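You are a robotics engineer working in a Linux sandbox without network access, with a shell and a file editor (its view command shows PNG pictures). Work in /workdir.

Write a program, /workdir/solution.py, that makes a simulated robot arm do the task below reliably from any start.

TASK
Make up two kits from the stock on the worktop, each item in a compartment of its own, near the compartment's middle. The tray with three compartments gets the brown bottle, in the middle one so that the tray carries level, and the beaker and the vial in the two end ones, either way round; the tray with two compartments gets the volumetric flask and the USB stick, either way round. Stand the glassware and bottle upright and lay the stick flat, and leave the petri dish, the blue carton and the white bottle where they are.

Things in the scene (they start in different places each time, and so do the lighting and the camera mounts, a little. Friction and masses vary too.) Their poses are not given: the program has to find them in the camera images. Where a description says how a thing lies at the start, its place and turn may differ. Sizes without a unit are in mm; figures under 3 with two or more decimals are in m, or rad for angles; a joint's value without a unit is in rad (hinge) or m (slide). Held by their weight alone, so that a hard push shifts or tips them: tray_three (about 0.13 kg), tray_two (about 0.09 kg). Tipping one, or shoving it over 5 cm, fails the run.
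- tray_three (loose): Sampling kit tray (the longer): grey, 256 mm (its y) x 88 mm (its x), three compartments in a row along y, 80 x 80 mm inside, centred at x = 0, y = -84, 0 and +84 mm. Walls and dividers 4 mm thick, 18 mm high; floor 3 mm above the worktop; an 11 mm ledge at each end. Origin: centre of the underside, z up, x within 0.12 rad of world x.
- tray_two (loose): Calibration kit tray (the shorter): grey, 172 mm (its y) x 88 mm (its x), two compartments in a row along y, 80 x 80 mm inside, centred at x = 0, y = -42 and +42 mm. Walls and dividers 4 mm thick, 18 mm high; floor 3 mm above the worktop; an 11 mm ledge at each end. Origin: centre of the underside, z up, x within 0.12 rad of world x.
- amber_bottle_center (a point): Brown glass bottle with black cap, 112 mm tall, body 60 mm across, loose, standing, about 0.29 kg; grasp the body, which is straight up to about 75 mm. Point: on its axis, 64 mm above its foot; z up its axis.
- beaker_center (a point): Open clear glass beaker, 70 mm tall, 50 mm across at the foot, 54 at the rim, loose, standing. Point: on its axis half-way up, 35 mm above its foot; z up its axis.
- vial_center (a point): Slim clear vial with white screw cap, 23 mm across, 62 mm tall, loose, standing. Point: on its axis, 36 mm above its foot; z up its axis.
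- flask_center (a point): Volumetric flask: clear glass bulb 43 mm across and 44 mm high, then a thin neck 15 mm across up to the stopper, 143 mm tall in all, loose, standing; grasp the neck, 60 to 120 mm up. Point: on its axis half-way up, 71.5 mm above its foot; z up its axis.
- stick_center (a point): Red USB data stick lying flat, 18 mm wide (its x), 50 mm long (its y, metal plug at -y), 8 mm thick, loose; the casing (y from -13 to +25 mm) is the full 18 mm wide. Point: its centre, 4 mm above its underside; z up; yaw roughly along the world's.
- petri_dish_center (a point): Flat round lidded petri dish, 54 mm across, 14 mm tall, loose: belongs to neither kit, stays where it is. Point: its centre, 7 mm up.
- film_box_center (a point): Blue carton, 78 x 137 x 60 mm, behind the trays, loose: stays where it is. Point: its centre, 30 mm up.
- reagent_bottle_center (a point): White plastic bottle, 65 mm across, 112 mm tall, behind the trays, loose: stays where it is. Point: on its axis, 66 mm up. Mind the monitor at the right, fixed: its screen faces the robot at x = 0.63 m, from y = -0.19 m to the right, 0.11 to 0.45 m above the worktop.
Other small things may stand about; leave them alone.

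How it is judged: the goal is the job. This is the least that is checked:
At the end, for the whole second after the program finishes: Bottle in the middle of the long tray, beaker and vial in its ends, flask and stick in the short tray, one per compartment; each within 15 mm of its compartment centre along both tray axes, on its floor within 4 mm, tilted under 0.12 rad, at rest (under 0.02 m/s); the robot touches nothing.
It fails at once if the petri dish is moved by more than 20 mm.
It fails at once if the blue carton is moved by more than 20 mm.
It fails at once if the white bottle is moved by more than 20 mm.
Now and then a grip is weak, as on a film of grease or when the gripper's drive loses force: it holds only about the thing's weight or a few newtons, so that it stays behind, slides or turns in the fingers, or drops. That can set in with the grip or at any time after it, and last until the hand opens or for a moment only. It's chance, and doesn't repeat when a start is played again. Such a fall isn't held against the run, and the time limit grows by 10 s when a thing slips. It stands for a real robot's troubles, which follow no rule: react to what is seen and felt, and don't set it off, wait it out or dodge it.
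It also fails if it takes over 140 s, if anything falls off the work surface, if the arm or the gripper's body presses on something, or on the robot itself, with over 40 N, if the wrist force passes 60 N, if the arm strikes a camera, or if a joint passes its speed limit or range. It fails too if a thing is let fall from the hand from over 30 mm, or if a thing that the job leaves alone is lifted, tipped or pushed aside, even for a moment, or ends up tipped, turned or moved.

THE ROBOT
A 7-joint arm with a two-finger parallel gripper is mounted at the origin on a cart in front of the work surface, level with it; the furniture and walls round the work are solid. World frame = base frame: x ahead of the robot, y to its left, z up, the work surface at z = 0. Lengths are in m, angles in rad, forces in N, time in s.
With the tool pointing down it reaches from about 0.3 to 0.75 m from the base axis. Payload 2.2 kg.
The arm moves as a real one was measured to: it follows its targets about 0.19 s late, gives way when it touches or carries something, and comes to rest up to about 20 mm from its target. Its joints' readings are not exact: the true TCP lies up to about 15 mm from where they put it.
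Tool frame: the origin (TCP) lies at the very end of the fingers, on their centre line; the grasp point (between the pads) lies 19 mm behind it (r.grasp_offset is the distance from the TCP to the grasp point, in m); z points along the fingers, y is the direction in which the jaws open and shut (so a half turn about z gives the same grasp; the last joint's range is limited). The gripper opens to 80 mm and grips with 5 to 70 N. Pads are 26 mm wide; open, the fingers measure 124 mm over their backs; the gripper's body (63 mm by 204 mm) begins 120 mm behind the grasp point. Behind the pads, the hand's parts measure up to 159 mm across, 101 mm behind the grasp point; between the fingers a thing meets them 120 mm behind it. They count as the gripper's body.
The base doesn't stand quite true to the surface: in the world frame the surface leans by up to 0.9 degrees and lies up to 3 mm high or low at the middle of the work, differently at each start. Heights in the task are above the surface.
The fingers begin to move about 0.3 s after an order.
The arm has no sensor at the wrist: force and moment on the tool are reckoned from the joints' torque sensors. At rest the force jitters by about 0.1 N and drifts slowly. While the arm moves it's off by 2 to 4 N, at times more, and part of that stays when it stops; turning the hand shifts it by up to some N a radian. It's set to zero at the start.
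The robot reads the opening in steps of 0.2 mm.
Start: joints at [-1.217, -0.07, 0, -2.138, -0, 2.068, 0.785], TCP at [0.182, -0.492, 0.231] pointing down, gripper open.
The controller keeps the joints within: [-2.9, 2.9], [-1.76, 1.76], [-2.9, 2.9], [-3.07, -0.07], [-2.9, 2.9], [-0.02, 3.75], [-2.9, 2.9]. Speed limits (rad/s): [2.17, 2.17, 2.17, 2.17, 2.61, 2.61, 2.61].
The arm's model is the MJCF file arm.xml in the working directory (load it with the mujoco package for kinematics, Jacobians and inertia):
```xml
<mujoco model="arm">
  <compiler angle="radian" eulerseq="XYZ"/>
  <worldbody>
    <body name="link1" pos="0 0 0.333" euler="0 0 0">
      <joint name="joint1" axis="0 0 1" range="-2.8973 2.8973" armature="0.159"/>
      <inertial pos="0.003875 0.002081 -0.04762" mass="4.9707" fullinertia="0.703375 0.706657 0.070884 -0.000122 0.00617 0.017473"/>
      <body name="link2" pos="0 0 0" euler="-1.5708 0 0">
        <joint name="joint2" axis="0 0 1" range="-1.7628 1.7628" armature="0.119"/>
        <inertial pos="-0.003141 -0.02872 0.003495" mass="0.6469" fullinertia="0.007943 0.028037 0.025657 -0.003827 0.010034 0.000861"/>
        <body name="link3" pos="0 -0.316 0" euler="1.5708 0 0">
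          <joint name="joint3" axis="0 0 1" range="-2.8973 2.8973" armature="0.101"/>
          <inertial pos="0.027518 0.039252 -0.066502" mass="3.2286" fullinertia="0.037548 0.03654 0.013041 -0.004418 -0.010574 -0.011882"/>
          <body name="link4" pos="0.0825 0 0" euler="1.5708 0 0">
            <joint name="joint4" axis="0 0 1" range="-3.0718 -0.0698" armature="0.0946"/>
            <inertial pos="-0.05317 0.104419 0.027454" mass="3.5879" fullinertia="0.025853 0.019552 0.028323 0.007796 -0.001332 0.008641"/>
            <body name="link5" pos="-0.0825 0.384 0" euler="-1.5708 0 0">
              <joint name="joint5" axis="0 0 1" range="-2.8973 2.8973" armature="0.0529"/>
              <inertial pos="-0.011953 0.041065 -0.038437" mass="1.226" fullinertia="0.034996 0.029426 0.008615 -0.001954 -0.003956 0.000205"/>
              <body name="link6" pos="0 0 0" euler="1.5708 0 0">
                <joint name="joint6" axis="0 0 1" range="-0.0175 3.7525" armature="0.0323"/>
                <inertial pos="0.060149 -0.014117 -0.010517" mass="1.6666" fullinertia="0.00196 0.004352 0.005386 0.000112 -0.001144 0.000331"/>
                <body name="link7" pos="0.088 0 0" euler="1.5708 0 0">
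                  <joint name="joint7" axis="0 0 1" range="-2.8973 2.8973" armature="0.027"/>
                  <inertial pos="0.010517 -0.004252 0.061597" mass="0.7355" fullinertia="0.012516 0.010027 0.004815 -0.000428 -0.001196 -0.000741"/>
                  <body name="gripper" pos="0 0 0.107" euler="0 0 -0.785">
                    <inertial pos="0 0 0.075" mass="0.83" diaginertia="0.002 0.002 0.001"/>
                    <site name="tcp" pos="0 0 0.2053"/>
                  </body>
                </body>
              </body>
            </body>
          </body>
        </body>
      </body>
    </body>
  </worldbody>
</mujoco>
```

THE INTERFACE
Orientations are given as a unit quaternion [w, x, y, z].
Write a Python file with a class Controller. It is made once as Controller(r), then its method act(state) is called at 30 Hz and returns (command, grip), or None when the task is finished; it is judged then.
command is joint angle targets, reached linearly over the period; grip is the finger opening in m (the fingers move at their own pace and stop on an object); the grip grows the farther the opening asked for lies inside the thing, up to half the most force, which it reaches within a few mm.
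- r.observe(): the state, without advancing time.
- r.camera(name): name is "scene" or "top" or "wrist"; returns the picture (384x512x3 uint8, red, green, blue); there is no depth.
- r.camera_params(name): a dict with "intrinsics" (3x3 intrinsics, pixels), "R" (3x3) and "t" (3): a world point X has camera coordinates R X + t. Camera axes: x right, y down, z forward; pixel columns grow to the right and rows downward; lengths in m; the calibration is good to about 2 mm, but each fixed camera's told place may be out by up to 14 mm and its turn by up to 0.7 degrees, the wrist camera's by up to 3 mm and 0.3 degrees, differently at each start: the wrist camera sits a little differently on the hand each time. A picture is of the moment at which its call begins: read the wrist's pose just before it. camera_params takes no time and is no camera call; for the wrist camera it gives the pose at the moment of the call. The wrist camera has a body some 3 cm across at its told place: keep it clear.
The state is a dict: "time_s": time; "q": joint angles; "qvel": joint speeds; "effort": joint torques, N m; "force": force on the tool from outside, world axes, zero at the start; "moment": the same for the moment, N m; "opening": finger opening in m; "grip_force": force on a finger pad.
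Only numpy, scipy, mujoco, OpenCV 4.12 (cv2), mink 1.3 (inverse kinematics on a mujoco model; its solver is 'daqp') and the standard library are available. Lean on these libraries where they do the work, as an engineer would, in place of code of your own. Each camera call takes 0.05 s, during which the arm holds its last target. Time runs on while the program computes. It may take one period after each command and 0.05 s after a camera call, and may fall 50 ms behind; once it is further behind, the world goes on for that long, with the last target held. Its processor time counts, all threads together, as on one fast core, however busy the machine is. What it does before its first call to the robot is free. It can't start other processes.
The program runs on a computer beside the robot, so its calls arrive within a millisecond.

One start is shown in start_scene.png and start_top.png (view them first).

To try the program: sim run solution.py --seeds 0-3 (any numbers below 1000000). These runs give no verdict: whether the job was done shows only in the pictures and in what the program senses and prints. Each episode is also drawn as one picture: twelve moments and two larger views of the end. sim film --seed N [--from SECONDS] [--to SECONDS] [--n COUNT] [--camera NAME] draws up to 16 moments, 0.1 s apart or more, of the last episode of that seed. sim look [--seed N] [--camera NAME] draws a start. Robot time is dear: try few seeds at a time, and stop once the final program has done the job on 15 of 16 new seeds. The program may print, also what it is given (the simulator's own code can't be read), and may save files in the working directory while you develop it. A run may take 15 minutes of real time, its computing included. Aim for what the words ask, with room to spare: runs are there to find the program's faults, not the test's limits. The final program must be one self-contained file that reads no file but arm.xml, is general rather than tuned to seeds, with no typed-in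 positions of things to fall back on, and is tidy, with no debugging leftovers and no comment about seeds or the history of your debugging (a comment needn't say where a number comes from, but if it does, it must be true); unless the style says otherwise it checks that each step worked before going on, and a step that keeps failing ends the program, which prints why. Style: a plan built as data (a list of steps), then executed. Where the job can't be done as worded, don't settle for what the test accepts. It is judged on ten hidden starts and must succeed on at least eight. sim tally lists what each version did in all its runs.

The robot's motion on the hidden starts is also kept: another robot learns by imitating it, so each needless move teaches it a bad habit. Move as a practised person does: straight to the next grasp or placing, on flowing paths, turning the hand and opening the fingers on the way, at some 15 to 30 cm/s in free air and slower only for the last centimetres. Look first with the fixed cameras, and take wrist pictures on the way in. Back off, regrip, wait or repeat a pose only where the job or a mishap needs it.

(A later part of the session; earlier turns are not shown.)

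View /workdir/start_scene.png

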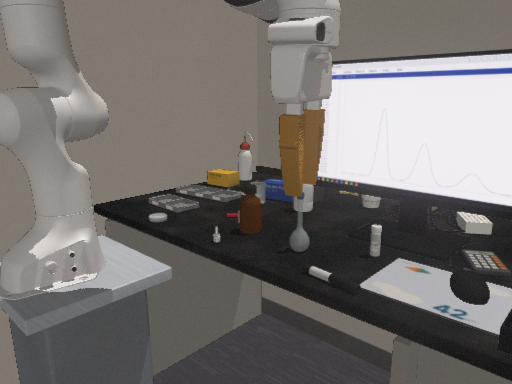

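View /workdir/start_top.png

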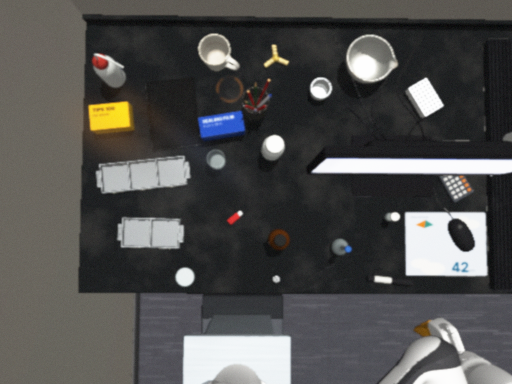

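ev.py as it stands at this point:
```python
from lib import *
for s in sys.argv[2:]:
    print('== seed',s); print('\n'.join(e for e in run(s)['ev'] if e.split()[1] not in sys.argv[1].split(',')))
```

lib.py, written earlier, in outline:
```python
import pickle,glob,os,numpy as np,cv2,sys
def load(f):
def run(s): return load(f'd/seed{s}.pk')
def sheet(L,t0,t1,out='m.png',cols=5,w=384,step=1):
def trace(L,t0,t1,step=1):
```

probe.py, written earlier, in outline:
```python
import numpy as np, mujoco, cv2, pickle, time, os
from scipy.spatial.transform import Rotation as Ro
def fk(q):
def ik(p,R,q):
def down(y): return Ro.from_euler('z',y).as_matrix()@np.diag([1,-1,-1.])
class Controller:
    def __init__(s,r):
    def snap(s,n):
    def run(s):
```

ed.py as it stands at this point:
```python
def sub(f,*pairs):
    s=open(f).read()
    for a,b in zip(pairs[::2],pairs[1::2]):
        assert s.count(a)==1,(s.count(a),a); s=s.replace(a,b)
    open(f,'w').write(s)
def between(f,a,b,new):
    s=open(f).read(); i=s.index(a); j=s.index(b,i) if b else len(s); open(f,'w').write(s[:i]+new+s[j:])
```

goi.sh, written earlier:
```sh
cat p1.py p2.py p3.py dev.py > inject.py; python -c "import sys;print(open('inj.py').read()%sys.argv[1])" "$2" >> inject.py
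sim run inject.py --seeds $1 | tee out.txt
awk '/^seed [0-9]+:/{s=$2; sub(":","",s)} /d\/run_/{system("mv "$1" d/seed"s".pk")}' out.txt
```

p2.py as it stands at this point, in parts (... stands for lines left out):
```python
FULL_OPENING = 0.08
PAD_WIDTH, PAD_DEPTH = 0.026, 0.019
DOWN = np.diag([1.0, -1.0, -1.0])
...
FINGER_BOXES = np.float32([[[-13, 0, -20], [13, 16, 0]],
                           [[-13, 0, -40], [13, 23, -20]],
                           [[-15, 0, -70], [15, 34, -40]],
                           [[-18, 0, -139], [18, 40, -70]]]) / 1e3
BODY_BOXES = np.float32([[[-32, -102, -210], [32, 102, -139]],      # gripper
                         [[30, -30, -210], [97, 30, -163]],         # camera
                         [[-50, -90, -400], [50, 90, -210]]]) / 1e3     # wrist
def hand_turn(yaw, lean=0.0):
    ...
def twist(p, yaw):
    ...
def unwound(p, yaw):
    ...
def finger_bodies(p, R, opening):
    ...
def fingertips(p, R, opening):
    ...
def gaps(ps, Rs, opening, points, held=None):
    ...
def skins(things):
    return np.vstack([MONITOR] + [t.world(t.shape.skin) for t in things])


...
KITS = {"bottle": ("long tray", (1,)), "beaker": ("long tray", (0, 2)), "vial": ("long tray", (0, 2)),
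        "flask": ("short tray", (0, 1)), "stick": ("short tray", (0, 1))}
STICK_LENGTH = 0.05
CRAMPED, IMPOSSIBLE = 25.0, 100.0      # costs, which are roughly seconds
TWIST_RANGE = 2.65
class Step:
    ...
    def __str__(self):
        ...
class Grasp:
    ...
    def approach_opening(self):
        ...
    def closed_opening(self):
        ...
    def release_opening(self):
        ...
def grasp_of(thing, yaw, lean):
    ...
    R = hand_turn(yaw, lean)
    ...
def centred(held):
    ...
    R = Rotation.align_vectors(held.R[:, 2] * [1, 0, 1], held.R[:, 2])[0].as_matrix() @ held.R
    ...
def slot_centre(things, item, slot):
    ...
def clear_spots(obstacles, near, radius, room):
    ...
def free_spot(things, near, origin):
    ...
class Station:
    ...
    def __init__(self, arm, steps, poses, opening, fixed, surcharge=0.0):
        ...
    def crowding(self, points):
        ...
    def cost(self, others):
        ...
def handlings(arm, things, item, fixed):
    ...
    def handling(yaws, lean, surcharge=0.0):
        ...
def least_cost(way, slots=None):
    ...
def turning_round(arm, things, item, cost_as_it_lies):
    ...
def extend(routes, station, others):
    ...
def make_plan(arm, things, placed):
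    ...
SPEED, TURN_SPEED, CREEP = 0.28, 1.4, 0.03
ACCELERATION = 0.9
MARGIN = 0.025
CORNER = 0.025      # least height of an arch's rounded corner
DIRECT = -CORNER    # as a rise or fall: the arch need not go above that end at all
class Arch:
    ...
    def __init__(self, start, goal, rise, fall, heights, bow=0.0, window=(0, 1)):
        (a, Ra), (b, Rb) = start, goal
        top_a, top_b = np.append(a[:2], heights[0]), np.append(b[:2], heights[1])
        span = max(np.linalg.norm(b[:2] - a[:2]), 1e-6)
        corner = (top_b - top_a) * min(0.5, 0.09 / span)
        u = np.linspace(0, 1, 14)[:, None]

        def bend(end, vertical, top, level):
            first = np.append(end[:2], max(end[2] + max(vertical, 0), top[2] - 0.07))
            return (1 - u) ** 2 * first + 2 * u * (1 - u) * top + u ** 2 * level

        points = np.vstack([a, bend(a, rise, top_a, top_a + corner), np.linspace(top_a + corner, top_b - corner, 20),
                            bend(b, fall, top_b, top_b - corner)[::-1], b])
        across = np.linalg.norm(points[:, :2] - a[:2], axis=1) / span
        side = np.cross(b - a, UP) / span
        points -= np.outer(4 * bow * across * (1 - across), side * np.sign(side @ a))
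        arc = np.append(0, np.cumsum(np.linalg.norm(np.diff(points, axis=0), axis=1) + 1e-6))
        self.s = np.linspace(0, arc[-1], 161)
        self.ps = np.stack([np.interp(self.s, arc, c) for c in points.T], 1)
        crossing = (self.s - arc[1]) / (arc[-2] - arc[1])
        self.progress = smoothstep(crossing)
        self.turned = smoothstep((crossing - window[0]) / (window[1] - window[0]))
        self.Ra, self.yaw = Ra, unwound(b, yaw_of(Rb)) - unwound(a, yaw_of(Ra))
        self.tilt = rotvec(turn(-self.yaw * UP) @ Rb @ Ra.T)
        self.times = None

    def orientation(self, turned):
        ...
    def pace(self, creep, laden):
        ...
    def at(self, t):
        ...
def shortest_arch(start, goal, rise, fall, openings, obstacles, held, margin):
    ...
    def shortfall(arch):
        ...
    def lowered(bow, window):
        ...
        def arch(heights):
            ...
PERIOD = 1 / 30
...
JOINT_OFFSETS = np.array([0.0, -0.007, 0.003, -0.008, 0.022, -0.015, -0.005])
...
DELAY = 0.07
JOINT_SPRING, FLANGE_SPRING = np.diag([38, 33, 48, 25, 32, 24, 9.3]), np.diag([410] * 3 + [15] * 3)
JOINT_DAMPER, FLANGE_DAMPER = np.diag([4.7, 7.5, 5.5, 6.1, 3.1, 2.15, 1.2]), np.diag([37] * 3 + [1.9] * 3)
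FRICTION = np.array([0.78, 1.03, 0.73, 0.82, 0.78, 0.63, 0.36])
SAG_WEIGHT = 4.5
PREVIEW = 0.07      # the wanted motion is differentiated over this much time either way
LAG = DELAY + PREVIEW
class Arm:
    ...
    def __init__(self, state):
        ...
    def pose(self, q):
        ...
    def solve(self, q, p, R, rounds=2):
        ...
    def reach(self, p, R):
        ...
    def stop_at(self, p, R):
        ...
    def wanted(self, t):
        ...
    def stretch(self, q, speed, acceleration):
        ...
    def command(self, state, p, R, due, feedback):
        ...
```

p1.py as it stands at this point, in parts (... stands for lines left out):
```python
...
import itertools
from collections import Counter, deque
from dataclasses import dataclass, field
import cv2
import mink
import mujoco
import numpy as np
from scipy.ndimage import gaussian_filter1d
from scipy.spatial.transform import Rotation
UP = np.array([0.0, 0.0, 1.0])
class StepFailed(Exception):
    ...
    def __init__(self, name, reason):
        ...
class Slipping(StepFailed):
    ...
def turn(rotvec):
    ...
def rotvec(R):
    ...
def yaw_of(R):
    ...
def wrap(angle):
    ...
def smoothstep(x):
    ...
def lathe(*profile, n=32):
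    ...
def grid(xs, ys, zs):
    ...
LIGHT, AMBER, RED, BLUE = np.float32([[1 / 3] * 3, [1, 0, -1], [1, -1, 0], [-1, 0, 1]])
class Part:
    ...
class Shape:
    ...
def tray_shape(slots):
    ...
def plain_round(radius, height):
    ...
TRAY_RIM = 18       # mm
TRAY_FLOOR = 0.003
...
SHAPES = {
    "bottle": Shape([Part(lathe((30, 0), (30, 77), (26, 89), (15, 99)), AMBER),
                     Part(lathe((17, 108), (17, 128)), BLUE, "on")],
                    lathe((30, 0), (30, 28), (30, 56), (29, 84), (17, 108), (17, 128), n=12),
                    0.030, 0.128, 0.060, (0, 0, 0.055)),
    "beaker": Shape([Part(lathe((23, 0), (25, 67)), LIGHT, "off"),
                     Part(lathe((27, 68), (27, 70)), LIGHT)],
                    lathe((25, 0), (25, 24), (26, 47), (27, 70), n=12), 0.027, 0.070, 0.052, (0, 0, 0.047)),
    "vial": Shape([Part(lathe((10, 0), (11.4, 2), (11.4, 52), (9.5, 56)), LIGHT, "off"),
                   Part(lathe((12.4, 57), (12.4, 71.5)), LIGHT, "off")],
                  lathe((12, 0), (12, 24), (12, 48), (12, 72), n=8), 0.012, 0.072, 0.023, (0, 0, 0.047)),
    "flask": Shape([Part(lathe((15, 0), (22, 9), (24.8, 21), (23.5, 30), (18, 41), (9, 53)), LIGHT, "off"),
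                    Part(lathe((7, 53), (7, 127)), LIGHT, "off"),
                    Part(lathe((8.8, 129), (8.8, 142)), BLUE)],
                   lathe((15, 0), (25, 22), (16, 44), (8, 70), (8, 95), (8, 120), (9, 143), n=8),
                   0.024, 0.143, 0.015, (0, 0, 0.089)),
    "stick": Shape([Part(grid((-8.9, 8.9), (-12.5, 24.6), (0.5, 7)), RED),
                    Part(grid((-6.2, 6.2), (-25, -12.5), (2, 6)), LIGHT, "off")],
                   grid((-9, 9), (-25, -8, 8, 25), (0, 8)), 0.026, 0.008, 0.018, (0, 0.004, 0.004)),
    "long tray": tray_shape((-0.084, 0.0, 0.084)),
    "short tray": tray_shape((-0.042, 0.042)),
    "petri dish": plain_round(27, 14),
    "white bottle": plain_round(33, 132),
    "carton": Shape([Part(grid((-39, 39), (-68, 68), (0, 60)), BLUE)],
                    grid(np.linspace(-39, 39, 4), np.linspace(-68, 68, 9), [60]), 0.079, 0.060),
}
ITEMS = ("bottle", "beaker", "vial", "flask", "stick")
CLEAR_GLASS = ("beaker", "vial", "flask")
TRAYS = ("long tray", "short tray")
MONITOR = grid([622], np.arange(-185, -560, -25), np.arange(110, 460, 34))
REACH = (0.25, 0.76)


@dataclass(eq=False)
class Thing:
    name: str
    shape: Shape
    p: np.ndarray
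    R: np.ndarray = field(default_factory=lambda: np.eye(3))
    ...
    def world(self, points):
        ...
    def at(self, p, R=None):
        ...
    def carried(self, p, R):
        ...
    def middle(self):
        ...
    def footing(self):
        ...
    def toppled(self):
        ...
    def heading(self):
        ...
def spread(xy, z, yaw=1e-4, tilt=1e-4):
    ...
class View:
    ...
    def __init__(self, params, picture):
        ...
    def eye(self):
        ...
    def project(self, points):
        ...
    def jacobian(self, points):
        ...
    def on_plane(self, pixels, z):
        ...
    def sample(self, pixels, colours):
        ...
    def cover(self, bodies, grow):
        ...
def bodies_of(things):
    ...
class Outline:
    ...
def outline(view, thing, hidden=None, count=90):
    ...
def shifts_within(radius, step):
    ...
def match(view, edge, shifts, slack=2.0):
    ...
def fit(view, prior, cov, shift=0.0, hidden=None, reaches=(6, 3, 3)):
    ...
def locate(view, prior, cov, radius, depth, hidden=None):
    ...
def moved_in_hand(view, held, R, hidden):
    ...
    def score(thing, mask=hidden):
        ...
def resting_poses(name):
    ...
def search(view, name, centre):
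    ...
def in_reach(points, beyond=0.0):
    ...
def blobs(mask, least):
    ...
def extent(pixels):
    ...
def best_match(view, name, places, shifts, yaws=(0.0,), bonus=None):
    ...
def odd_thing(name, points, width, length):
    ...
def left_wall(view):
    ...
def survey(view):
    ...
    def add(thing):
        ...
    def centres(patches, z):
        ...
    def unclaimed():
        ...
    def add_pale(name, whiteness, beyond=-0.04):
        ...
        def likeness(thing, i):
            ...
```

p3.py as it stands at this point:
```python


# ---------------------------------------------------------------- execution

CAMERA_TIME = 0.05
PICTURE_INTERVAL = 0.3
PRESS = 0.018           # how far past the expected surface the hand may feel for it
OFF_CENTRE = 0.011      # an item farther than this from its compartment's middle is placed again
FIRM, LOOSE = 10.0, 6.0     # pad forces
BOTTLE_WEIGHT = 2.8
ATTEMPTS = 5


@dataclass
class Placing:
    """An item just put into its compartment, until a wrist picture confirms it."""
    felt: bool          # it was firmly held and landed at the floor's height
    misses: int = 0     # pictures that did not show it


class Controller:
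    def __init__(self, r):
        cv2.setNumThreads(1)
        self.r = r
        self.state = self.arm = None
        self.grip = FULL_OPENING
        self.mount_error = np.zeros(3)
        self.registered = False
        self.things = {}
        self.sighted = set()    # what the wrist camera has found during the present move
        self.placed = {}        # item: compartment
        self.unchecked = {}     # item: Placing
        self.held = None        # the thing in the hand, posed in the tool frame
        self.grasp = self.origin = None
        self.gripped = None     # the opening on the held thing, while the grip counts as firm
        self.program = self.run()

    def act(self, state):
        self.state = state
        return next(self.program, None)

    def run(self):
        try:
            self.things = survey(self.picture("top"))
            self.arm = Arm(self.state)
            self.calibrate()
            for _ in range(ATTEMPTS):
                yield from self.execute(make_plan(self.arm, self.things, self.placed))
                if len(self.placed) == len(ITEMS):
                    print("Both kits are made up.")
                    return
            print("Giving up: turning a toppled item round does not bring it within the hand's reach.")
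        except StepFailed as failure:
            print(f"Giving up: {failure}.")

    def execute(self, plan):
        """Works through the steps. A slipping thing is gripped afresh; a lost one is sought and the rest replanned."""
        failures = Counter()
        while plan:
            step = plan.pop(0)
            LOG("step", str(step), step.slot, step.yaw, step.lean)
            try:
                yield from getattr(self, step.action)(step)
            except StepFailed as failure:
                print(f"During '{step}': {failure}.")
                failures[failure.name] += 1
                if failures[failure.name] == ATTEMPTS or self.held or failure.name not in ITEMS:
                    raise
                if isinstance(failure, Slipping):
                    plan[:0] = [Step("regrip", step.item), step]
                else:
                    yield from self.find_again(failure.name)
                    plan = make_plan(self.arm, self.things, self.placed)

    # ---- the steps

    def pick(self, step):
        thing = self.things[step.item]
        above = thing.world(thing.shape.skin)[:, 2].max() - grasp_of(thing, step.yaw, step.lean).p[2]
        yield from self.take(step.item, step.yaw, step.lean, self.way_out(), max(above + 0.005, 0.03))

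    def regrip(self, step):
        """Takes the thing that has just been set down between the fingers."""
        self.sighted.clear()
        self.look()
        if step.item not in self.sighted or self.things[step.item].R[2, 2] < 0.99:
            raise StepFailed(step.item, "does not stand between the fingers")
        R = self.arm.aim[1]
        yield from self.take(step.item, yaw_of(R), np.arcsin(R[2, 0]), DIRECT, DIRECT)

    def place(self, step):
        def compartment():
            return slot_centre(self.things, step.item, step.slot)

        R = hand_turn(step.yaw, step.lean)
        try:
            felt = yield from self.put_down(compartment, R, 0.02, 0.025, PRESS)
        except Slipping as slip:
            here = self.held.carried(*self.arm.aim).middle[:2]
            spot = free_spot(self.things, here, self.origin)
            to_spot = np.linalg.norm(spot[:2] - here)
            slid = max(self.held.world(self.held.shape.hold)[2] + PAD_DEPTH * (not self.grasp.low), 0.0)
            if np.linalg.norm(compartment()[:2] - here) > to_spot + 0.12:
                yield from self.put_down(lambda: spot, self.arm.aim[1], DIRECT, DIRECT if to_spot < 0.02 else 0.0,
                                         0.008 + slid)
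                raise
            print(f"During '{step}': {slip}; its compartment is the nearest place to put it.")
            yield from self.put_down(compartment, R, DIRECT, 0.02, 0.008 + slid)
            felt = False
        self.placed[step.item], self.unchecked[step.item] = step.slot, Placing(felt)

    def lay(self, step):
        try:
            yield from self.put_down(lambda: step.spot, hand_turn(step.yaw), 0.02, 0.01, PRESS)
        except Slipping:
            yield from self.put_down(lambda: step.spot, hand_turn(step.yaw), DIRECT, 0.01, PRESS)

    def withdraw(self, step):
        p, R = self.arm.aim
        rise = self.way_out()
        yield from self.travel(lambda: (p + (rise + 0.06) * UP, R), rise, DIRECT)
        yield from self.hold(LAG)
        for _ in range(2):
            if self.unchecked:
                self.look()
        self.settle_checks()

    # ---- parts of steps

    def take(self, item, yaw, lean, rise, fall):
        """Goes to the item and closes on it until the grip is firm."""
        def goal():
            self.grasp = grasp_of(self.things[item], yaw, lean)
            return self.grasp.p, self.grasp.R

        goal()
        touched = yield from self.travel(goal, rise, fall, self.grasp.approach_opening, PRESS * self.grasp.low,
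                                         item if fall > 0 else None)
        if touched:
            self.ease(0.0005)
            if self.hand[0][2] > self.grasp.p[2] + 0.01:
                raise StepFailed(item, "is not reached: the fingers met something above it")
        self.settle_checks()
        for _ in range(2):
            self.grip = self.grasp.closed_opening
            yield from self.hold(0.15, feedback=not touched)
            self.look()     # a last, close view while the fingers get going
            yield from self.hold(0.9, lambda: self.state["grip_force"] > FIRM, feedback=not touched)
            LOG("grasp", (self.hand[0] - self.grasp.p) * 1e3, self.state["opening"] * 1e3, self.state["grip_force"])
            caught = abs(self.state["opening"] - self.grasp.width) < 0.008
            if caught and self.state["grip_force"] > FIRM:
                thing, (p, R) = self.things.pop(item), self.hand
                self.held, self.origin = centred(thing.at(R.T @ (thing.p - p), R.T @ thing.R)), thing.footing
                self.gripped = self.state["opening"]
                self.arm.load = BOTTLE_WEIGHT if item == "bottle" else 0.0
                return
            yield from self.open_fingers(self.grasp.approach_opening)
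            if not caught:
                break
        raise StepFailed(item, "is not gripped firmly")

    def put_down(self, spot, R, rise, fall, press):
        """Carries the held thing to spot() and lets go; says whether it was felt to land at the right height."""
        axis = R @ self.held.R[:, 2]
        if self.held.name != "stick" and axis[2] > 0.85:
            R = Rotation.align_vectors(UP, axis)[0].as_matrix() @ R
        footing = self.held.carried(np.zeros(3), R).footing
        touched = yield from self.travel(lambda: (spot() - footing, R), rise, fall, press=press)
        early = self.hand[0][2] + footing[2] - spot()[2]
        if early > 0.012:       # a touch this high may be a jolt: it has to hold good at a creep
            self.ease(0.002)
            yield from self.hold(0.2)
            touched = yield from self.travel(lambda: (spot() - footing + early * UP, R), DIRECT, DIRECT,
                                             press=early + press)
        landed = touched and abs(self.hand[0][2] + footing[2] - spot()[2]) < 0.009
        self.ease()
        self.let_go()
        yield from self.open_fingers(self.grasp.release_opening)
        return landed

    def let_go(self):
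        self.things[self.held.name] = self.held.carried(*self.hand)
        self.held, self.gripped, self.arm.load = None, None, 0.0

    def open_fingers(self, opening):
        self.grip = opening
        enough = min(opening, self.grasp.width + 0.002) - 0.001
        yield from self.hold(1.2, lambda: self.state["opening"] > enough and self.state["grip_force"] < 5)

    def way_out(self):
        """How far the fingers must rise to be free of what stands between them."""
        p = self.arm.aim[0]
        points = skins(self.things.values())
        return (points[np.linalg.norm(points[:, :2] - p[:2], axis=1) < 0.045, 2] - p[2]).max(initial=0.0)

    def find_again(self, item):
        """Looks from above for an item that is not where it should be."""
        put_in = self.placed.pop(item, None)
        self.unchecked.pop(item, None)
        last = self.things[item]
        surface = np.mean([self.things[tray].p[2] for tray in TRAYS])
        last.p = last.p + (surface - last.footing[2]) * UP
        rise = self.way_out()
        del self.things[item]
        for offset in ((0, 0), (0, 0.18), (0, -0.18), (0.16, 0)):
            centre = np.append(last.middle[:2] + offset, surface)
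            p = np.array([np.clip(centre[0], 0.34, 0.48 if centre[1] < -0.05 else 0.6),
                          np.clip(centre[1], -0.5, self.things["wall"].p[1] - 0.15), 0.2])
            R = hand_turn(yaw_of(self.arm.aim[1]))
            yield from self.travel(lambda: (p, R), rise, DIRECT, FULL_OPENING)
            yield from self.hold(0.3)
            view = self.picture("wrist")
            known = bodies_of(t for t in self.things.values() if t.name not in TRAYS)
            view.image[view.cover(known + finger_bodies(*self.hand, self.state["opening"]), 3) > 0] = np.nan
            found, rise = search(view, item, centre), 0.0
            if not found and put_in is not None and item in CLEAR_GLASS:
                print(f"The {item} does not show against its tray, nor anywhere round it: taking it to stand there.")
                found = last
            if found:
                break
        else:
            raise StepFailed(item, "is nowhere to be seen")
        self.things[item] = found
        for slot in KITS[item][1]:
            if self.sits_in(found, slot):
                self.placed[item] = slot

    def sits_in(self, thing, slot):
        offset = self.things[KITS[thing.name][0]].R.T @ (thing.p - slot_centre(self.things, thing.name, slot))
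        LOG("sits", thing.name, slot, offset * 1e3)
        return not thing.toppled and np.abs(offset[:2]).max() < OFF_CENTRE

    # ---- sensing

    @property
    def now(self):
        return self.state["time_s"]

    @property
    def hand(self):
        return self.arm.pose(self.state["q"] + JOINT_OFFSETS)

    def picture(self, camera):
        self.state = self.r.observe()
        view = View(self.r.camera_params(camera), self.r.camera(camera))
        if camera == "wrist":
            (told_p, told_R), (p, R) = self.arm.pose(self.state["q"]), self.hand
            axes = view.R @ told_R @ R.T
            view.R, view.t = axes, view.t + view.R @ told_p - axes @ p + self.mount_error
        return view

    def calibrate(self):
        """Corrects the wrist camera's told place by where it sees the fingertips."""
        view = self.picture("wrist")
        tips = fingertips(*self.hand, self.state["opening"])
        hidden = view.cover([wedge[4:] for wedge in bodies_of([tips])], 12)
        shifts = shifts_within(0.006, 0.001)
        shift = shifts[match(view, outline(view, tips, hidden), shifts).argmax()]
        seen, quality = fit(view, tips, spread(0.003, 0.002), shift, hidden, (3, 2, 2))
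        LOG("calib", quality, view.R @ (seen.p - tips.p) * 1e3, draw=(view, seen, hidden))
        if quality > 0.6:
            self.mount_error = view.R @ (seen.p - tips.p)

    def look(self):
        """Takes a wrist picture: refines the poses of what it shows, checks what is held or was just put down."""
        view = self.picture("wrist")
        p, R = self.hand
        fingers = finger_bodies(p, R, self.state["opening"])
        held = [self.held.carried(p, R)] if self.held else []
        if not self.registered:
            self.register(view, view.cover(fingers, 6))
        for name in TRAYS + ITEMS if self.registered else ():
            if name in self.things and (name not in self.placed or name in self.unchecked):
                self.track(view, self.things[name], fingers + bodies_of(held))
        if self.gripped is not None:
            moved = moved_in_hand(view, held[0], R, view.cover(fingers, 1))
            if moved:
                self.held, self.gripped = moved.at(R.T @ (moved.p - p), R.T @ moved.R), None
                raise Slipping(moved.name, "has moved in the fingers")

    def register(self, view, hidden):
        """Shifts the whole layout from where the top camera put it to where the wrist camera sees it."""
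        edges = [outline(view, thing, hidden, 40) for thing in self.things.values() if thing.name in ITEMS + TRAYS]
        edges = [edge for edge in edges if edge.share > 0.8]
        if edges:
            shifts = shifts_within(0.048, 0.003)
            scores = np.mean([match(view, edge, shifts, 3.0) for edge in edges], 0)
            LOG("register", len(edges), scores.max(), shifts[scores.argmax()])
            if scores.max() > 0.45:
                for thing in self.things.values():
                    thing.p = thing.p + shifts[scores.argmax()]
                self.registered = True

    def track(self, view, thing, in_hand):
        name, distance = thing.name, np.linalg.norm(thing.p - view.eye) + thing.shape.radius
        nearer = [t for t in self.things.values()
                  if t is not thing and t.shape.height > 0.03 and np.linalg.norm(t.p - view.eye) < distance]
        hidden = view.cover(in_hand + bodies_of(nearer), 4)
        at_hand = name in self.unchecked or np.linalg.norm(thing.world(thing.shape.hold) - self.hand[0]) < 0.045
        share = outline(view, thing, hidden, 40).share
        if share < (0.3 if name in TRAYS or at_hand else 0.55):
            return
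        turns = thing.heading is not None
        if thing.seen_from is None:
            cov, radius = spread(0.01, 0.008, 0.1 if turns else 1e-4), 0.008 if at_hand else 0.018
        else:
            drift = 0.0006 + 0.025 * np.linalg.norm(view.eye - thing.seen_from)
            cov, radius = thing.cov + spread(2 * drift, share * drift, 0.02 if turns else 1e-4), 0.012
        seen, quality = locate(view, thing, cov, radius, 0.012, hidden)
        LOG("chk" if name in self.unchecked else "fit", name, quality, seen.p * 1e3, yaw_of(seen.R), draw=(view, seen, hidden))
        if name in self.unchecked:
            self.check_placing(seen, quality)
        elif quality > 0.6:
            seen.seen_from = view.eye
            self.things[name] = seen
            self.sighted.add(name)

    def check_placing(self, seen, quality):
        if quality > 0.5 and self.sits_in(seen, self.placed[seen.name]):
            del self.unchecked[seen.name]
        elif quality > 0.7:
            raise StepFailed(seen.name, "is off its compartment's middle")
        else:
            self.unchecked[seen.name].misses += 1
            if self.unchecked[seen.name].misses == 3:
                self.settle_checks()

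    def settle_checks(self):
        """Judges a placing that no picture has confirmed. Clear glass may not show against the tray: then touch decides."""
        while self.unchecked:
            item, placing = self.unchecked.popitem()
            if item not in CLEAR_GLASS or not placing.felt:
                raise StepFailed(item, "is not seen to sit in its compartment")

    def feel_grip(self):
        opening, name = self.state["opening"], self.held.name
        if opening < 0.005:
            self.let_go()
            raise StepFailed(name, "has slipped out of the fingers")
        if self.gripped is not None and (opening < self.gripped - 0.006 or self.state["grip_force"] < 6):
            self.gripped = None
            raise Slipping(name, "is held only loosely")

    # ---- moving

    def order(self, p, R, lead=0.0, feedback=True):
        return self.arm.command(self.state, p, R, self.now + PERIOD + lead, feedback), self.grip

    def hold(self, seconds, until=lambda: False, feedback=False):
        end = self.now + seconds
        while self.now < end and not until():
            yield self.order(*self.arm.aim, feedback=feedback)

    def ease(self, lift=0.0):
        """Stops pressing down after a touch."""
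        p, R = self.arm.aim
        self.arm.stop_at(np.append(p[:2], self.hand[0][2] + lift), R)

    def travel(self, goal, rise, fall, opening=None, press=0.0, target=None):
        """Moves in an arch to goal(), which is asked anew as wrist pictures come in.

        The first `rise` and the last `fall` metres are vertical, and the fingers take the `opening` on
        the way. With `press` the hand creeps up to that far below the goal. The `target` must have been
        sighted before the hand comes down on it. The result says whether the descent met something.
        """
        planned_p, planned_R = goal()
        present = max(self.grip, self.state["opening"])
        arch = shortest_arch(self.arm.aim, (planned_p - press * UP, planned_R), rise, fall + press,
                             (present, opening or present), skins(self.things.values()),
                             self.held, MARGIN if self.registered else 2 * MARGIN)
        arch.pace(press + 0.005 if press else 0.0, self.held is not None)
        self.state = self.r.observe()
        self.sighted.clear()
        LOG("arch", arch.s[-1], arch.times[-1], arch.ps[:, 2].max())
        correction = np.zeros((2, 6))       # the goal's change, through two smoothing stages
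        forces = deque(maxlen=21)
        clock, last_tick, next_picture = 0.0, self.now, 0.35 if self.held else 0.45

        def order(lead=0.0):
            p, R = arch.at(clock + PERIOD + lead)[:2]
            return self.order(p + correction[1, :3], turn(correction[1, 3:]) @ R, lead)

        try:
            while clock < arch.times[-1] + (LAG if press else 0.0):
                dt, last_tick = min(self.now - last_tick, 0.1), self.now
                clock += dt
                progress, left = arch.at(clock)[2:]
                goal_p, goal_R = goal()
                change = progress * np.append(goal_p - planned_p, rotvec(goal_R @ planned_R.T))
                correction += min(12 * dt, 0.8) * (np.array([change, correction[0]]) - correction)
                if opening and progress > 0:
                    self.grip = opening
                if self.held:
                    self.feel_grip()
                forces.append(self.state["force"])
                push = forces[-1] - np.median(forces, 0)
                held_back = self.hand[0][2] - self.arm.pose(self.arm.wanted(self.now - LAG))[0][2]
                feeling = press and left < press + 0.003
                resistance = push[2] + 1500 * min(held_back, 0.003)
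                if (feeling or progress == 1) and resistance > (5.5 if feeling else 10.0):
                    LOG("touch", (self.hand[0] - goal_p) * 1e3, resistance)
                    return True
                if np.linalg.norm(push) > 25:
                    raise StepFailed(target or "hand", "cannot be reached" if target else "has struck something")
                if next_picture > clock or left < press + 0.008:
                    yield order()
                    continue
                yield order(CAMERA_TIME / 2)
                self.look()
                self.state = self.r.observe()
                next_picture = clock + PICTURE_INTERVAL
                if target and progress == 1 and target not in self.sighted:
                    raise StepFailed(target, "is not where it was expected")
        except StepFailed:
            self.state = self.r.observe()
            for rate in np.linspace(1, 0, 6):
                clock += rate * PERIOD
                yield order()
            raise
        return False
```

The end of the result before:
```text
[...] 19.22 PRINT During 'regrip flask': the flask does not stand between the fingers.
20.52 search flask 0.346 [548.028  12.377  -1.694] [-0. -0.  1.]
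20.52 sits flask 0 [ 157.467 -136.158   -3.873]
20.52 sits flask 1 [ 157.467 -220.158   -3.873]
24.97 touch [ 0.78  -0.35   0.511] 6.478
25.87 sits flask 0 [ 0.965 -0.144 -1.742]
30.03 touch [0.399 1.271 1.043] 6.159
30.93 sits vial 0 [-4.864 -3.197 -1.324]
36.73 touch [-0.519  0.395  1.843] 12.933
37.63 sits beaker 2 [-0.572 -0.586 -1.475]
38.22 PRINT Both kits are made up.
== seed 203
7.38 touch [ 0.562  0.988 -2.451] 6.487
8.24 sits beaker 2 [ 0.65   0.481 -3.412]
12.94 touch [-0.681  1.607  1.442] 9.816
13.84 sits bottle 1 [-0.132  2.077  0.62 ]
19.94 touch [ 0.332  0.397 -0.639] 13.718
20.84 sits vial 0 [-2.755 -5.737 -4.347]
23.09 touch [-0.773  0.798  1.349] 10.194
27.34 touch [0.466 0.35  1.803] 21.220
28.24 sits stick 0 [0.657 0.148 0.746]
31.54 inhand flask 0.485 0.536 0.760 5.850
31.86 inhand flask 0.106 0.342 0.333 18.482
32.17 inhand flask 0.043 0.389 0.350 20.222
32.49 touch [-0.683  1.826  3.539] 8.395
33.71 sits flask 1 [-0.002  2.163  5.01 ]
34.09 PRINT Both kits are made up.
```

```bash
cd /workdir; cat > ends.py <<'E'
import sys,glob,os,cv2,numpy as np
ims=[]
for s in sys.argv[1:]:
    im=cv2.imread(max(glob.glob(f'pics/film_*_{s}.png'),key=os.path.getmtime))[675:]
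    a=np.hstack([cv2.resize(im[:,:600],(440,330),interpolation=cv2.INTER_AREA),cv2.resize(im[100:350,670:1050],(502,330),interpolation=cv2.INTER_CUBIC)]); cv2.putText(a,s,(450,30),0,.9,(255,0,255),2); ims.append(a)
ims+=[0*a]*(len(ims)%2); cv2.imwrite('m.png',np.vstack([np.hstack(ims[i:i+2]) for i in range(0,len(ims),2)]))
E
python ends.py 200 201 202 203; python ev.py x 202 | awk '$1>17.2 && $1<19.4'; python ev.py x 200 | awk '$1>31' | egrep 'chk|short'; python -c "
from lib import *
from probe import fk
big([(202,18.0),(202,19.22),(200,34.5),(200,35.1)],4,.95,'m2.png')
L=run(201); t=np.array([x[0]['time_s'] for x in L['ticks']]); P=np.array([fk(x[0]['q'])[0] for x in L['ticks']]); v=np.linalg.norm(np.diff(P,axis=0),axis=1)/np.diff(t)
im=np.full((400,1944,3),255,np.uint8)
for y,c in((v,(0,0,255)),(P[1:,2],(255,0,0))): cv2.polylines(im,[np.c_[t[1:]*58,390-y*1000].astype(np.int32)],False,c)
cv2.line(im,(0,90),(2000,90),(0,0,0));cv2.line(im,(0,240),(2000,240),(0,0,0))
a=cv2.imread('m2.png'); cv2.imwrite('m2.png',np.vstack([a,im[:,:a.shape[1]]]))
trace(run(202),17.3,19.2,3)"|cut -c1-100
```

View /workdir/m.png

View /workdir/m2.png

```text
17.33 grasp [ 0.161 -0.511  0.743] 11.256 35.025
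17.33 step place flask 0 0.262 -0.000
17.33 arch 0.289 2.343 0.119
17.73 arch 0.040 0.921 0.101
18.13 fit long tray 1.000 [568.008 208.399  -0.725] -0.075
18.13 fit vial 1.000 [506.576 -93.919  -0.554] -0.000
18.28 touch [ 1.229  3.25  22.924] 15.753
18.48 arch 0.033 1.148 0.095
18.82 touch [1.854 1.993 0.268] 6.305
19.22 PRINT During 'place flask': the flask is held only loosely.
19.22 step regrip flask None 0.000 0.000
19.22 fit long tray 1.000 [568.054 208.549  -0.837] -0.076
19.22 fit vial 1.000 [506.675 -93.943  -0.448] -0.000
19.22 fit flask 0.371 [552.94   13.175  21.572] -0.003
19.22 PRINT During 'regrip flask': the flask does not stand between the fingers.
19.27 arch 0.107 0.892 0.200
31.93 fit short tray 0.857 [612.895 195.856   6.043] -0.021
32.25 fit short tray 0.633 [611.322 198.133   8.205] -0.032
32.57 fit short tray 0.771 [613.437 199.232   8.08 ] -0.027
32.88 fit short tray 0.724 [612.85  196.91    7.834] -0.024
34.50 fit short tray 0.914 [614.166 195.931   7.843] -0.021
34.50 chk flask 0.462 [614.419 235.915   4.665] -0.783
35.22 fit short tray 0.844 [614.065 195.885   6.967] -0.022
35.22 chk flask 0.629 [613.601 237.703   0.639] -0.783
17.30 [544.8   9.8  70.2] err [ 0.2 -0.5  0.7] [-1. -0.  1.] F [-2.7 -1.2  0.7] op 13.1 gf 9.3 trim 
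17.40 [544.9   9.8  70.2] err [ 0.2 -0.5  0.7] [-1. -0.  1.] F [-2.7 -1.3  1. ] op 11.3 gf 35.0 trim
17.50 [544.9   9.8  70.4] err [ 0.2 -0.5  0.2] [-1. -1.  1.] F [-3.1 -1.8 -0.4] op 11.9 gf 19.4 trim
17.60 [544.5   9.8  73.7] err [-0.2 -0.5 -2. ] [-1. -0.  1.] F [-2.7  0.2 -2.7] op 14.1 gf 2.4 trim 
17.70 [544.   10.6  85.5] err [-0.5  0.1 -4.7] [-1.  1.  2.] F [-1.  -1.5 -0.7] op 14.1 gf 2.2 trim 
17.80 [541.6  14.4  95.8] err [ 0.4  0.5 -4.2] [-1.  1.  1.] F [-1.7  1.5 -0.2] op 10.9 gf 35.0 trim
17.90 [541.1  16.2  98.2] err [ 0.8  1.4 -2.5] [-1.  1.  2.] F [-3.7  0.7  0.4] op 10.9 gf 35.0 trim
18.00 [541.1  15.7  94.6] err [-0.1  1.8 -0.4] [-1.  2.  1.] F [-4.2  1.5 -3. ] op 10.9 gf 35.0 trim
18.10 [543.8  14.4  93.4] err [1.4 1.7 6.9] [-1. -4. -1.] F [-3.9  0.9  6.7] op 10.9 gf 35.0 trim [-
18.25 [545.8  13.7  93.2] err [ 2.2  2.1 15.1] [ -0. -10.  -3.] F [-5.8 -0.7 10.2] op 10.9 gf 35.0 t
18.35 [546.7  13.5  92.9] err [ 2.6  2.3 18.3] [ -0. -12.  -3.] F [-6.6  0.2 17. ] op 10.9 gf 35.0 t
18.45 [546.7  13.5  93.5] err [2.4 2.5 2.9] [ -0. -12.  -3.] F [-3.2  0.6  3.1] op 10.9 gf 35.0 trim
18.55 [546.7  13.5  93.5] err [ 2.5  2.5 -1.6] [ -0. -13.  -3.] F [-2.8  0.6  2.9] op 10.9 gf 35.0 t
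18.65 [546.7  13.2  93.4] err [ 2.4  2.3 -1.3] [ -0. -12.  -4.] F [-2.7  0.   3.5] op 10.9 gf 35.0 t
18.75 [546.7  12.6  93.4] err [2.  2.  1.5] [ -0. -12.  -4.] F [-3.   0.6  4.8] op 10.9 gf 35.0 trim
18.85 [546.7  12.3  93.3] err [1.9 1.8 4.4] [ -0. -12.  -5.] F [-3.1  0.1  5.8] op 10.9 gf 35.0 trim
18.95 [546.6  12.3  93.5] err [1.8 1.8 7.5] [ -0. -11.  -5.] F [-1.9  0.3  3.4] op 10.9 gf 35.0 trim
19.05 [546.   12.3  93.6] err [1.2 1.8 0.2] [-0. -9. -5.] F [-1.7  1.4  2.7] op 10.9 gf 35.0 trim [ 
19.15 [546.   12.2  93.6] err [1.2 1.8 0.2] [-0. -9. -5.] F [-1.9  0.9  2.3] op 12.3 gf 13.6 trim [
```

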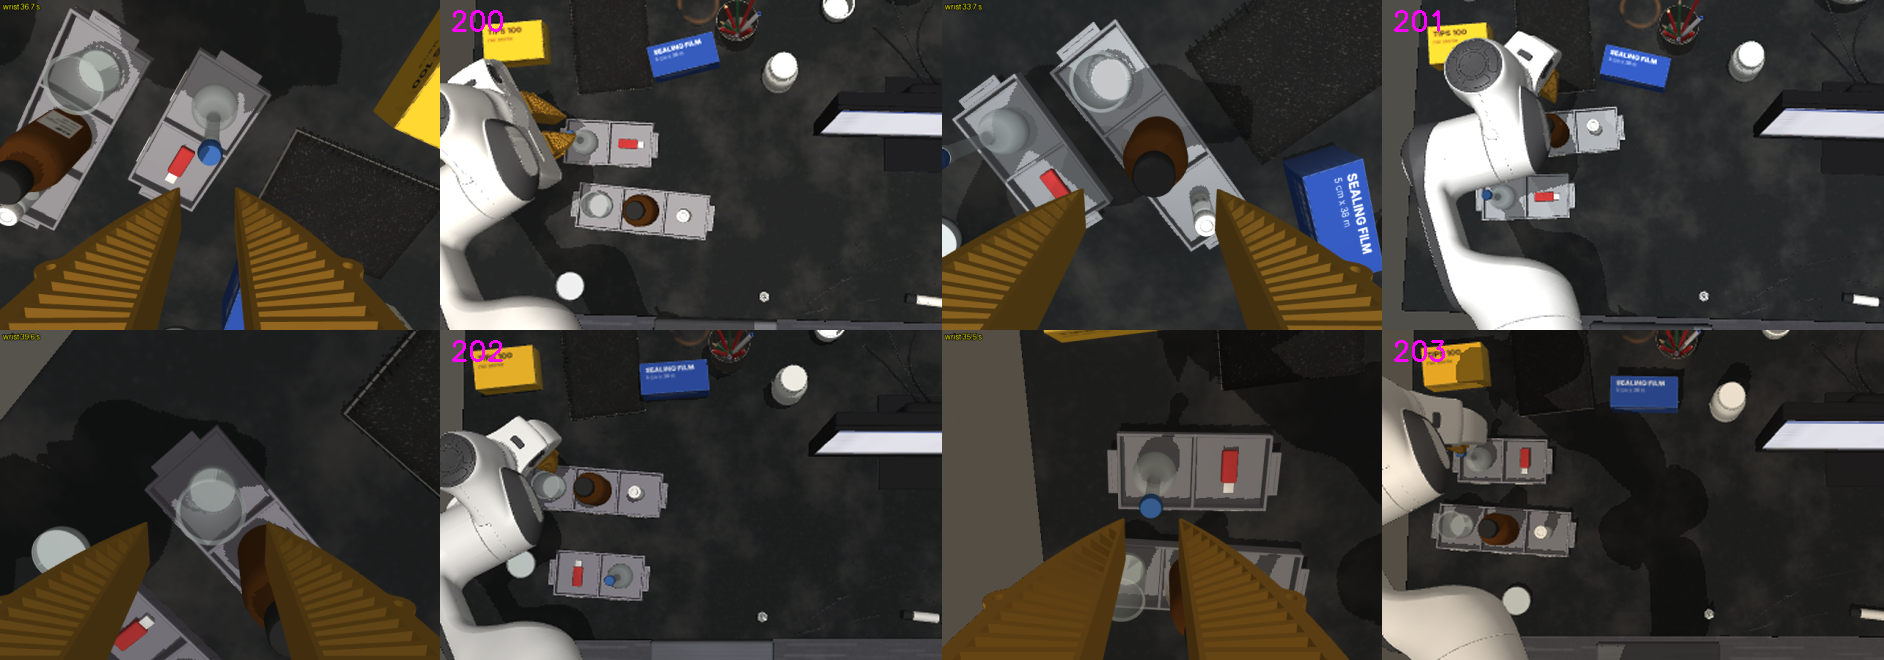

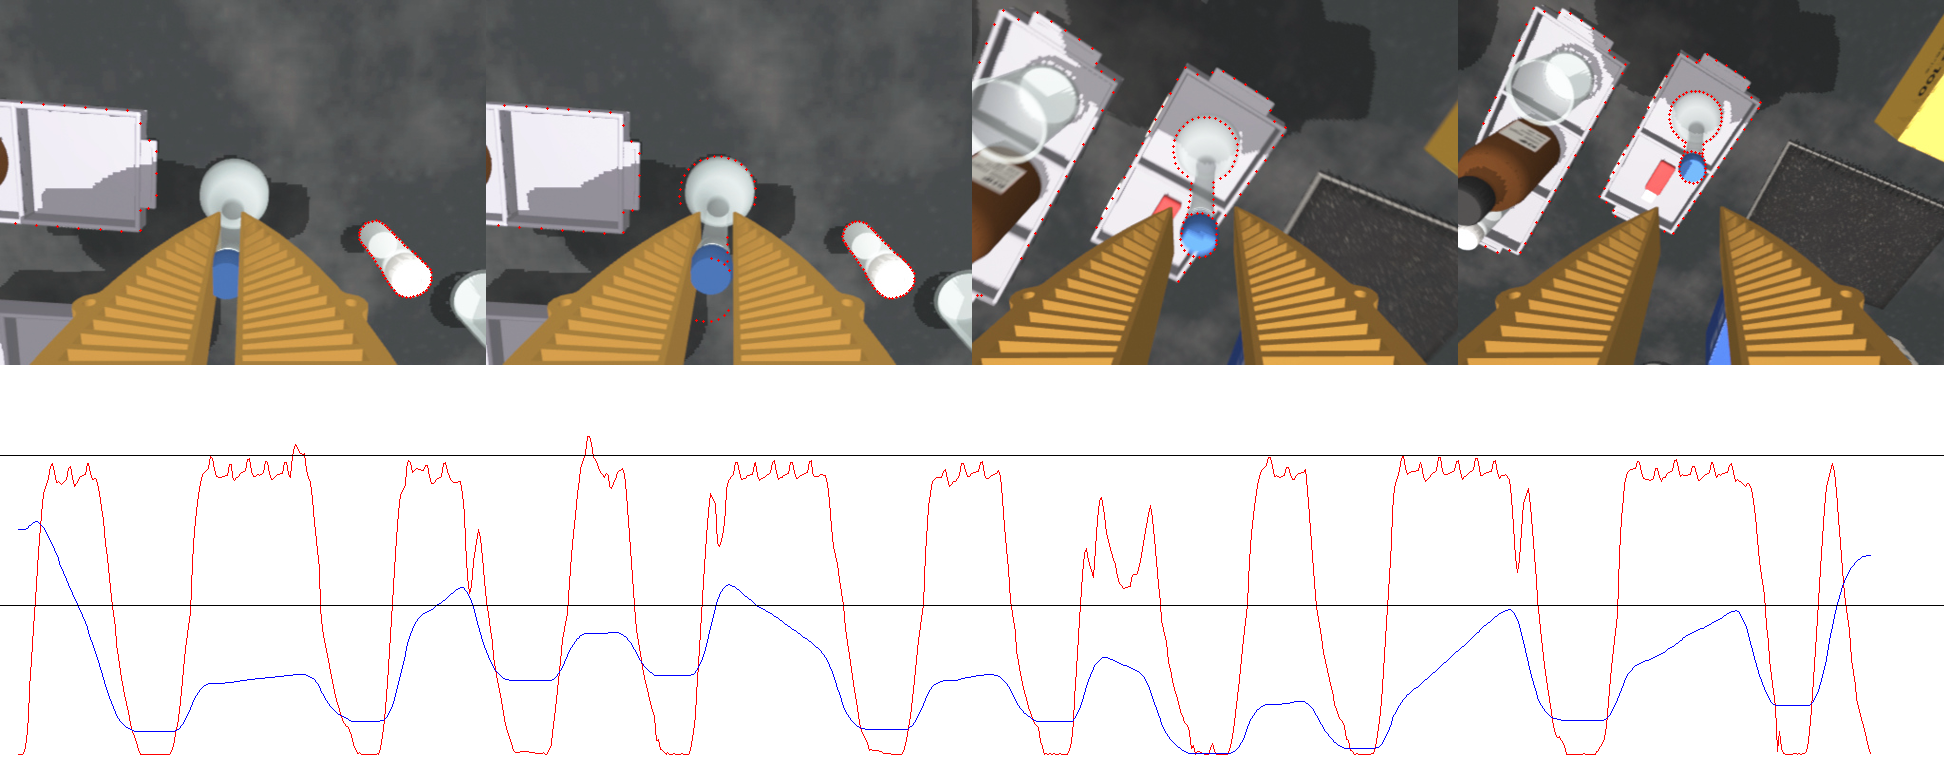

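```bash
cd /workdir; python - <<'E'
from ed import *
sub('p2.py','''        arc = np.append(0, np.cumsum(np.linalg.norm(np.diff(points''','''        points[:, 2] += min(np.ptp(heights), span) * across * (1 - across)     # levels it out at the higher end
        arc = np.append(0, np.cumsum(np.linalg.norm(np.diff(points''','np.vstack([MONITOR] + [t','np.vstack([MONITOR, BEYOND_REACH] + [t')
sub('p1.py','REACH = (0.25, 0.76)\n','REACH = (0.25, 0.76)\nBEYOND_REACH = grid([770], np.arange(-150, 480, 35), (60, 120, 180))     # not surveyed, so taken to be occupied\n')
sub('p3.py','''            here = self.held.carried''','''            self.look()
            here = self.held.carried''','''        if self.gripped is not None:
            moved = moved_in_hand(view, held[0], R, view.cover(fingers, 1))
            if moved:
                self.held, self.gripped = moved.at(R.T @ (moved.p - p), R.T @ moved.R), None
                raise''','''        if held and (moved := moved_in_hand(view, held[0], R, view.cover(fingers, 1))):
            self.held = moved.at(R.T @ (moved.p - p), R.T @ moved.R)
            if self.gripped is not None:
                self.gripped = None
                raise''','''        self.let_go()
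        yield from self.open_fingers''','''        thing = self.let_go()
        if not landed:
            thing.p[2] += spot()[2] - thing.footing[2]
        yield from self.open_fingers''','''        self.things[self.held.name] = self.held.carried(*self.hand)
        self.held, self.gripped, self.arm.load = None, None, 0.0
''','''        thing = self.things[self.held.name] = self.held.carried(*self.hand)
        self.held, self.gripped, self.arm.load = None, None, 0.0
        return thing
''','if (feeling or progress == 1) and','if (feeling or progress == 1 or press and rise == DIRECT) and','''        self.sighted.clear()
        self.look()
        if step.item not in self.sighted or self.things[step.item].R[2, 2] < 0.99:
''','''        thing = self.things[step.item]
        if thing.R[2, 2] > 0.95:
            self.things[step.item] = thing.at(thing.footing, turn(yaw_of(thing.R) * UP))
        yield from self.hold(0.1)
        self.sighted.clear()
        self.look()
        if step.item not in self.sighted or thing.R[2, 2] <= 0.95:
''','''        forces = deque(maxlen=21)
''','''        forces = deque([self.state["force"]] * 6, maxlen=21)
''')
E
for i in 0 1 2 3; do OMP_NUM_THREADS=1 python dry.py $i > o$i.txt 2>&1 & done; wait; cat o[0-3].txt | grep -oP '^\S+ cost([3-9]\d|\d\d\d)|\w+ \w+\[(gap\d |[^\]]*(mon\d |err[1-9]))[^\]]*\]|.*Err.*|.*lies.*' | tr '\n' ';'; echo
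bash goi.sh 202,3 "bottle=(1.0,-.0006,2.5),stick=(0.0,.004,.5),vial=(0,.002,.5)"; python ev.py fit,arch,chk,calib,register,cost,least 202 3
```

```text
135.png cost31;pick beaker[gap9 mon134 err0 lean0.0 H96 w52 tw-0.1];pick stick[gap7 mon175 err0 lean-0.4 H241 w18 tw-0.7];34.png cost33;pick beaker[gap3 mon19 err0 lean-0.4 H100 w52 tw2.1];place beaker[gap5 mon25 err0 lean-0.4 H82 w52 tw1.3];125.png cost39;pick vial[gap7 mon110 err0 lean0.0 H96 w23 tw0.7];pick beaker[gap8 mon65 err0 lean0.0 H94 w52 tw0.0];pick stick[gap7 mon25 err0 lean0.0 H150 w18 tw-1.2];place stick[gap7 mon25 err0 lean0.0 H51 w18 tw-1.8];pick stick[gap7 mon63 err0 lean0.0 H151 w18 tw1.8];place stick[gap7 mon63 err0 lean0.0 H52 w18 tw1.1];pick beaker[gap9 mon21 err0 lean0.2 H96 w52 tw0.1];137.png cost42;17.png cost37;pick stick[gap2 mon145 err0 lean0.2 H108 w50 tw-0.2];place stick[gap7 mon145 err0 lean0.2 H54 w50 tw0.4];24.png cost43;pick stick[gap8 mon121 err0 lean-0.4 H97 w18 tw1.9];105.png cost30;pick stick[gap7 mon32 err0 lean0.0 H152 w18 tw1.7];place stick[gap7 mon32 err0 lean0.0 H52 w18 tw-0.2];163.png cost48;pick stick[gap2 mon22 err0 lean0.0 H167 w18 tw1.3];place stick[gap6 mon22 err0 lean0.0 H52 w18 tw1.4];pick vial[gap9 mon146 err0 lean0.0 H96 w23 tw1.1];
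seed 202: ran (27.52 s, 1.4 s of it while the program computed)
  peaks (forces smoothed over 0.04 s; joint_speed as a share of its limit): {'wrist_N': 12.15, 'joint_speed': 0.62}
  printed:
    d/run_c24e357280.pk
    6.9 During 'place bottle': the bottle is held only loosely.
    7.0 During 'regrip bottle': the bottle does not stand between the fingers.
    23.6 During 'pick stick': the bottle is not seen to sit in its compartment.
    25.7 Giving up: the bottle lies where the hand cannot get at it.
seed 3: ran (43.82 s, 3.23 s of it while the program computed)
  peaks (forces smoothed over 0.04 s; joint_speed as a share of its limit): {'wrist_N': 10.49, 'joint_speed': 0.78}
  printed:
    d/run_8283424fc3.pk
    13.0 During 'place bottle': the bottle is held only loosely; its compartment is the nearest place to put it.
    16.0 During 'pick vial': the bottle is not seen to sit in its compartment.
    40.0 During 'place vial': the vial has slipped out of the fingers.
    41.4 Giving up: the vial lies where the hand cannot get at it.
seed 3 drawn, picture: /workdir/pics/film_29_3.png
seed 202 drawn, picture: /workdir/pics/film_29_202.png
2 run
== seed 202
0.17 step pick bottle None 5.236 0.000
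2.80 grasp [-0.039  0.067  0.479] 56.448 35.576
2.80 step place bottle 1 5.236 0.000
4.38 inhand bottle 0.039 0.142 0.115 80.445
4.88 inhand bottle -0.062 -0.008 0.000 19.205
5.19 inhand bottle -0.091 0.052 0.031 18.648
6.94 PRINT During 'place bottle': the bottle is held only loosely.
6.94 step regrip bottle None 0.000 0.000
7.04 PRINT During 'regrip bottle': the bottle does not stand between the fingers.
8.62 search bottle 0.064 [373.599 -50.272  28.93 ] [-0.998  0.053 -0.018]
8.62 sits bottle 1 [-172.63  -272.877   25.93 ]
8.62 step pick bottle None 6.230 0.000
11.62 grasp [-0.123  0.104 -0.072] 56.448 35.561
11.62 step lay bottle None 1.442 0.000
13.58 touch [-0.196 -0.2   -1.755] 15.128
13.98 step pick bottle None 1.446 0.750
16.97 grasp [-0.745  0.116 -0.728] 56.616 35.263
16.97 step place bottle 1 2.618 -0.840
21.82 touch [ 1.622  0.006 -0.266] 6.470
22.22 step pick stick None 1.992 0.000
23.60 PRINT During 'pick stick': the bottle is not seen to sit in its compartment.
25.67 search bottle 0.207 [599.948 151.797  31.434] [ 1.     0.016 -0.017]
25.67 sits bottle 1 [ 41.489 -61.186  11.245]
25.67 PRINT Giving up: the bottle lies where the hand cannot get at it.
== seed 3
0.22 step pick beaker None 5.760 0.000
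3.27 grasp [0.426 0.382 0.354] 50.064 25.011
3.27 step place beaker 2 0.262 -0.000
7.48 touch [0.319 0.509 0.22 ] 14.420
7.85 step pick bottle None 0.262 0.000
8.35 sits beaker 2 [ 0.745  0.906 -0.91 ]
11.35 grasp [-0.042 -0.242  0.489] 56.952 35.021
11.35 step place bottle 1 1.047 0.000
12.98 inhand bottle 0.074 0.222 0.295 80.867
12.98 PRINT During 'place bottle': the bottle is held only loosely; its compartment is the nearest place to put it.
13.43 inhand bottle -0.035 0.266 0.261 45.664
13.75 inhand bottle 0.096 0.254 0.333 58.632
14.23 touch [ 0.209  1.456 -2.696] 11.642
14.63 step pick vial None 3.142 0.000
16.02 PRINT During 'pick vial': the bottle is not seen to sit in its compartment.
17.45 search bottle 0.130 [471.803 224.623  23.609] [ 0.626  0.78  -0.005]
17.45 sits bottle 1 [-47.634 -46.867  20.975]
17.45 step pick bottle None 0.895 0.000
20.22 touch [-0.106  0.77   7.732] 10.718
20.80 grasp [0.797 1.455 9.323] 56.952 34.792
20.80 step lay bottle None -1.700 0.000
21.20 inhand bottle 0.473 0.379 0.556 11.857
21.52 inhand bottle 0.511 0.313 0.361 21.018
21.83 inhand bottle 0.521 0.382 0.543 13.069
22.15 inhand bottle 0.526 0.392 0.541 11.927
22.78 inhand bottle 0.488 0.485 0.529 30.286
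23.88 touch [ 0.061 -0.789 -5.824] 8.402
24.28 step pick bottle None -1.704 -0.550
27.39 grasp [-0.507 -0.407  0.082] 56.952 35.012
27.39 step place bottle 1 1.571 1.030
33.56 touch [0.74  0.133 3.932] 5.558
33.96 step pick vial None 3.142 0.000
34.46 sits bottle 1 [-0.04   0.884  0.381]
38.76 grasp [-1.024  0.756 -0.42 ] 21.000 11.278
38.76 step place vial 0 2.094 -0.000
39.41 inhand vial 0.001 0.738 0.692 54.911
40.02 PRINT During 'place vial': the vial has slipped out of the fingers.
41.42 search vial 0.388 [649.402  90.88   14.044] [ 0.381 -0.924 -0.002]
41.42 sits vial 0 [142.225 -96.525  11.892]
41.42 sits vial 2 [ 142.225 -264.525   11.892]
41.42 PRINT Giving up: the vial lies where the hand cannot get at it.
```

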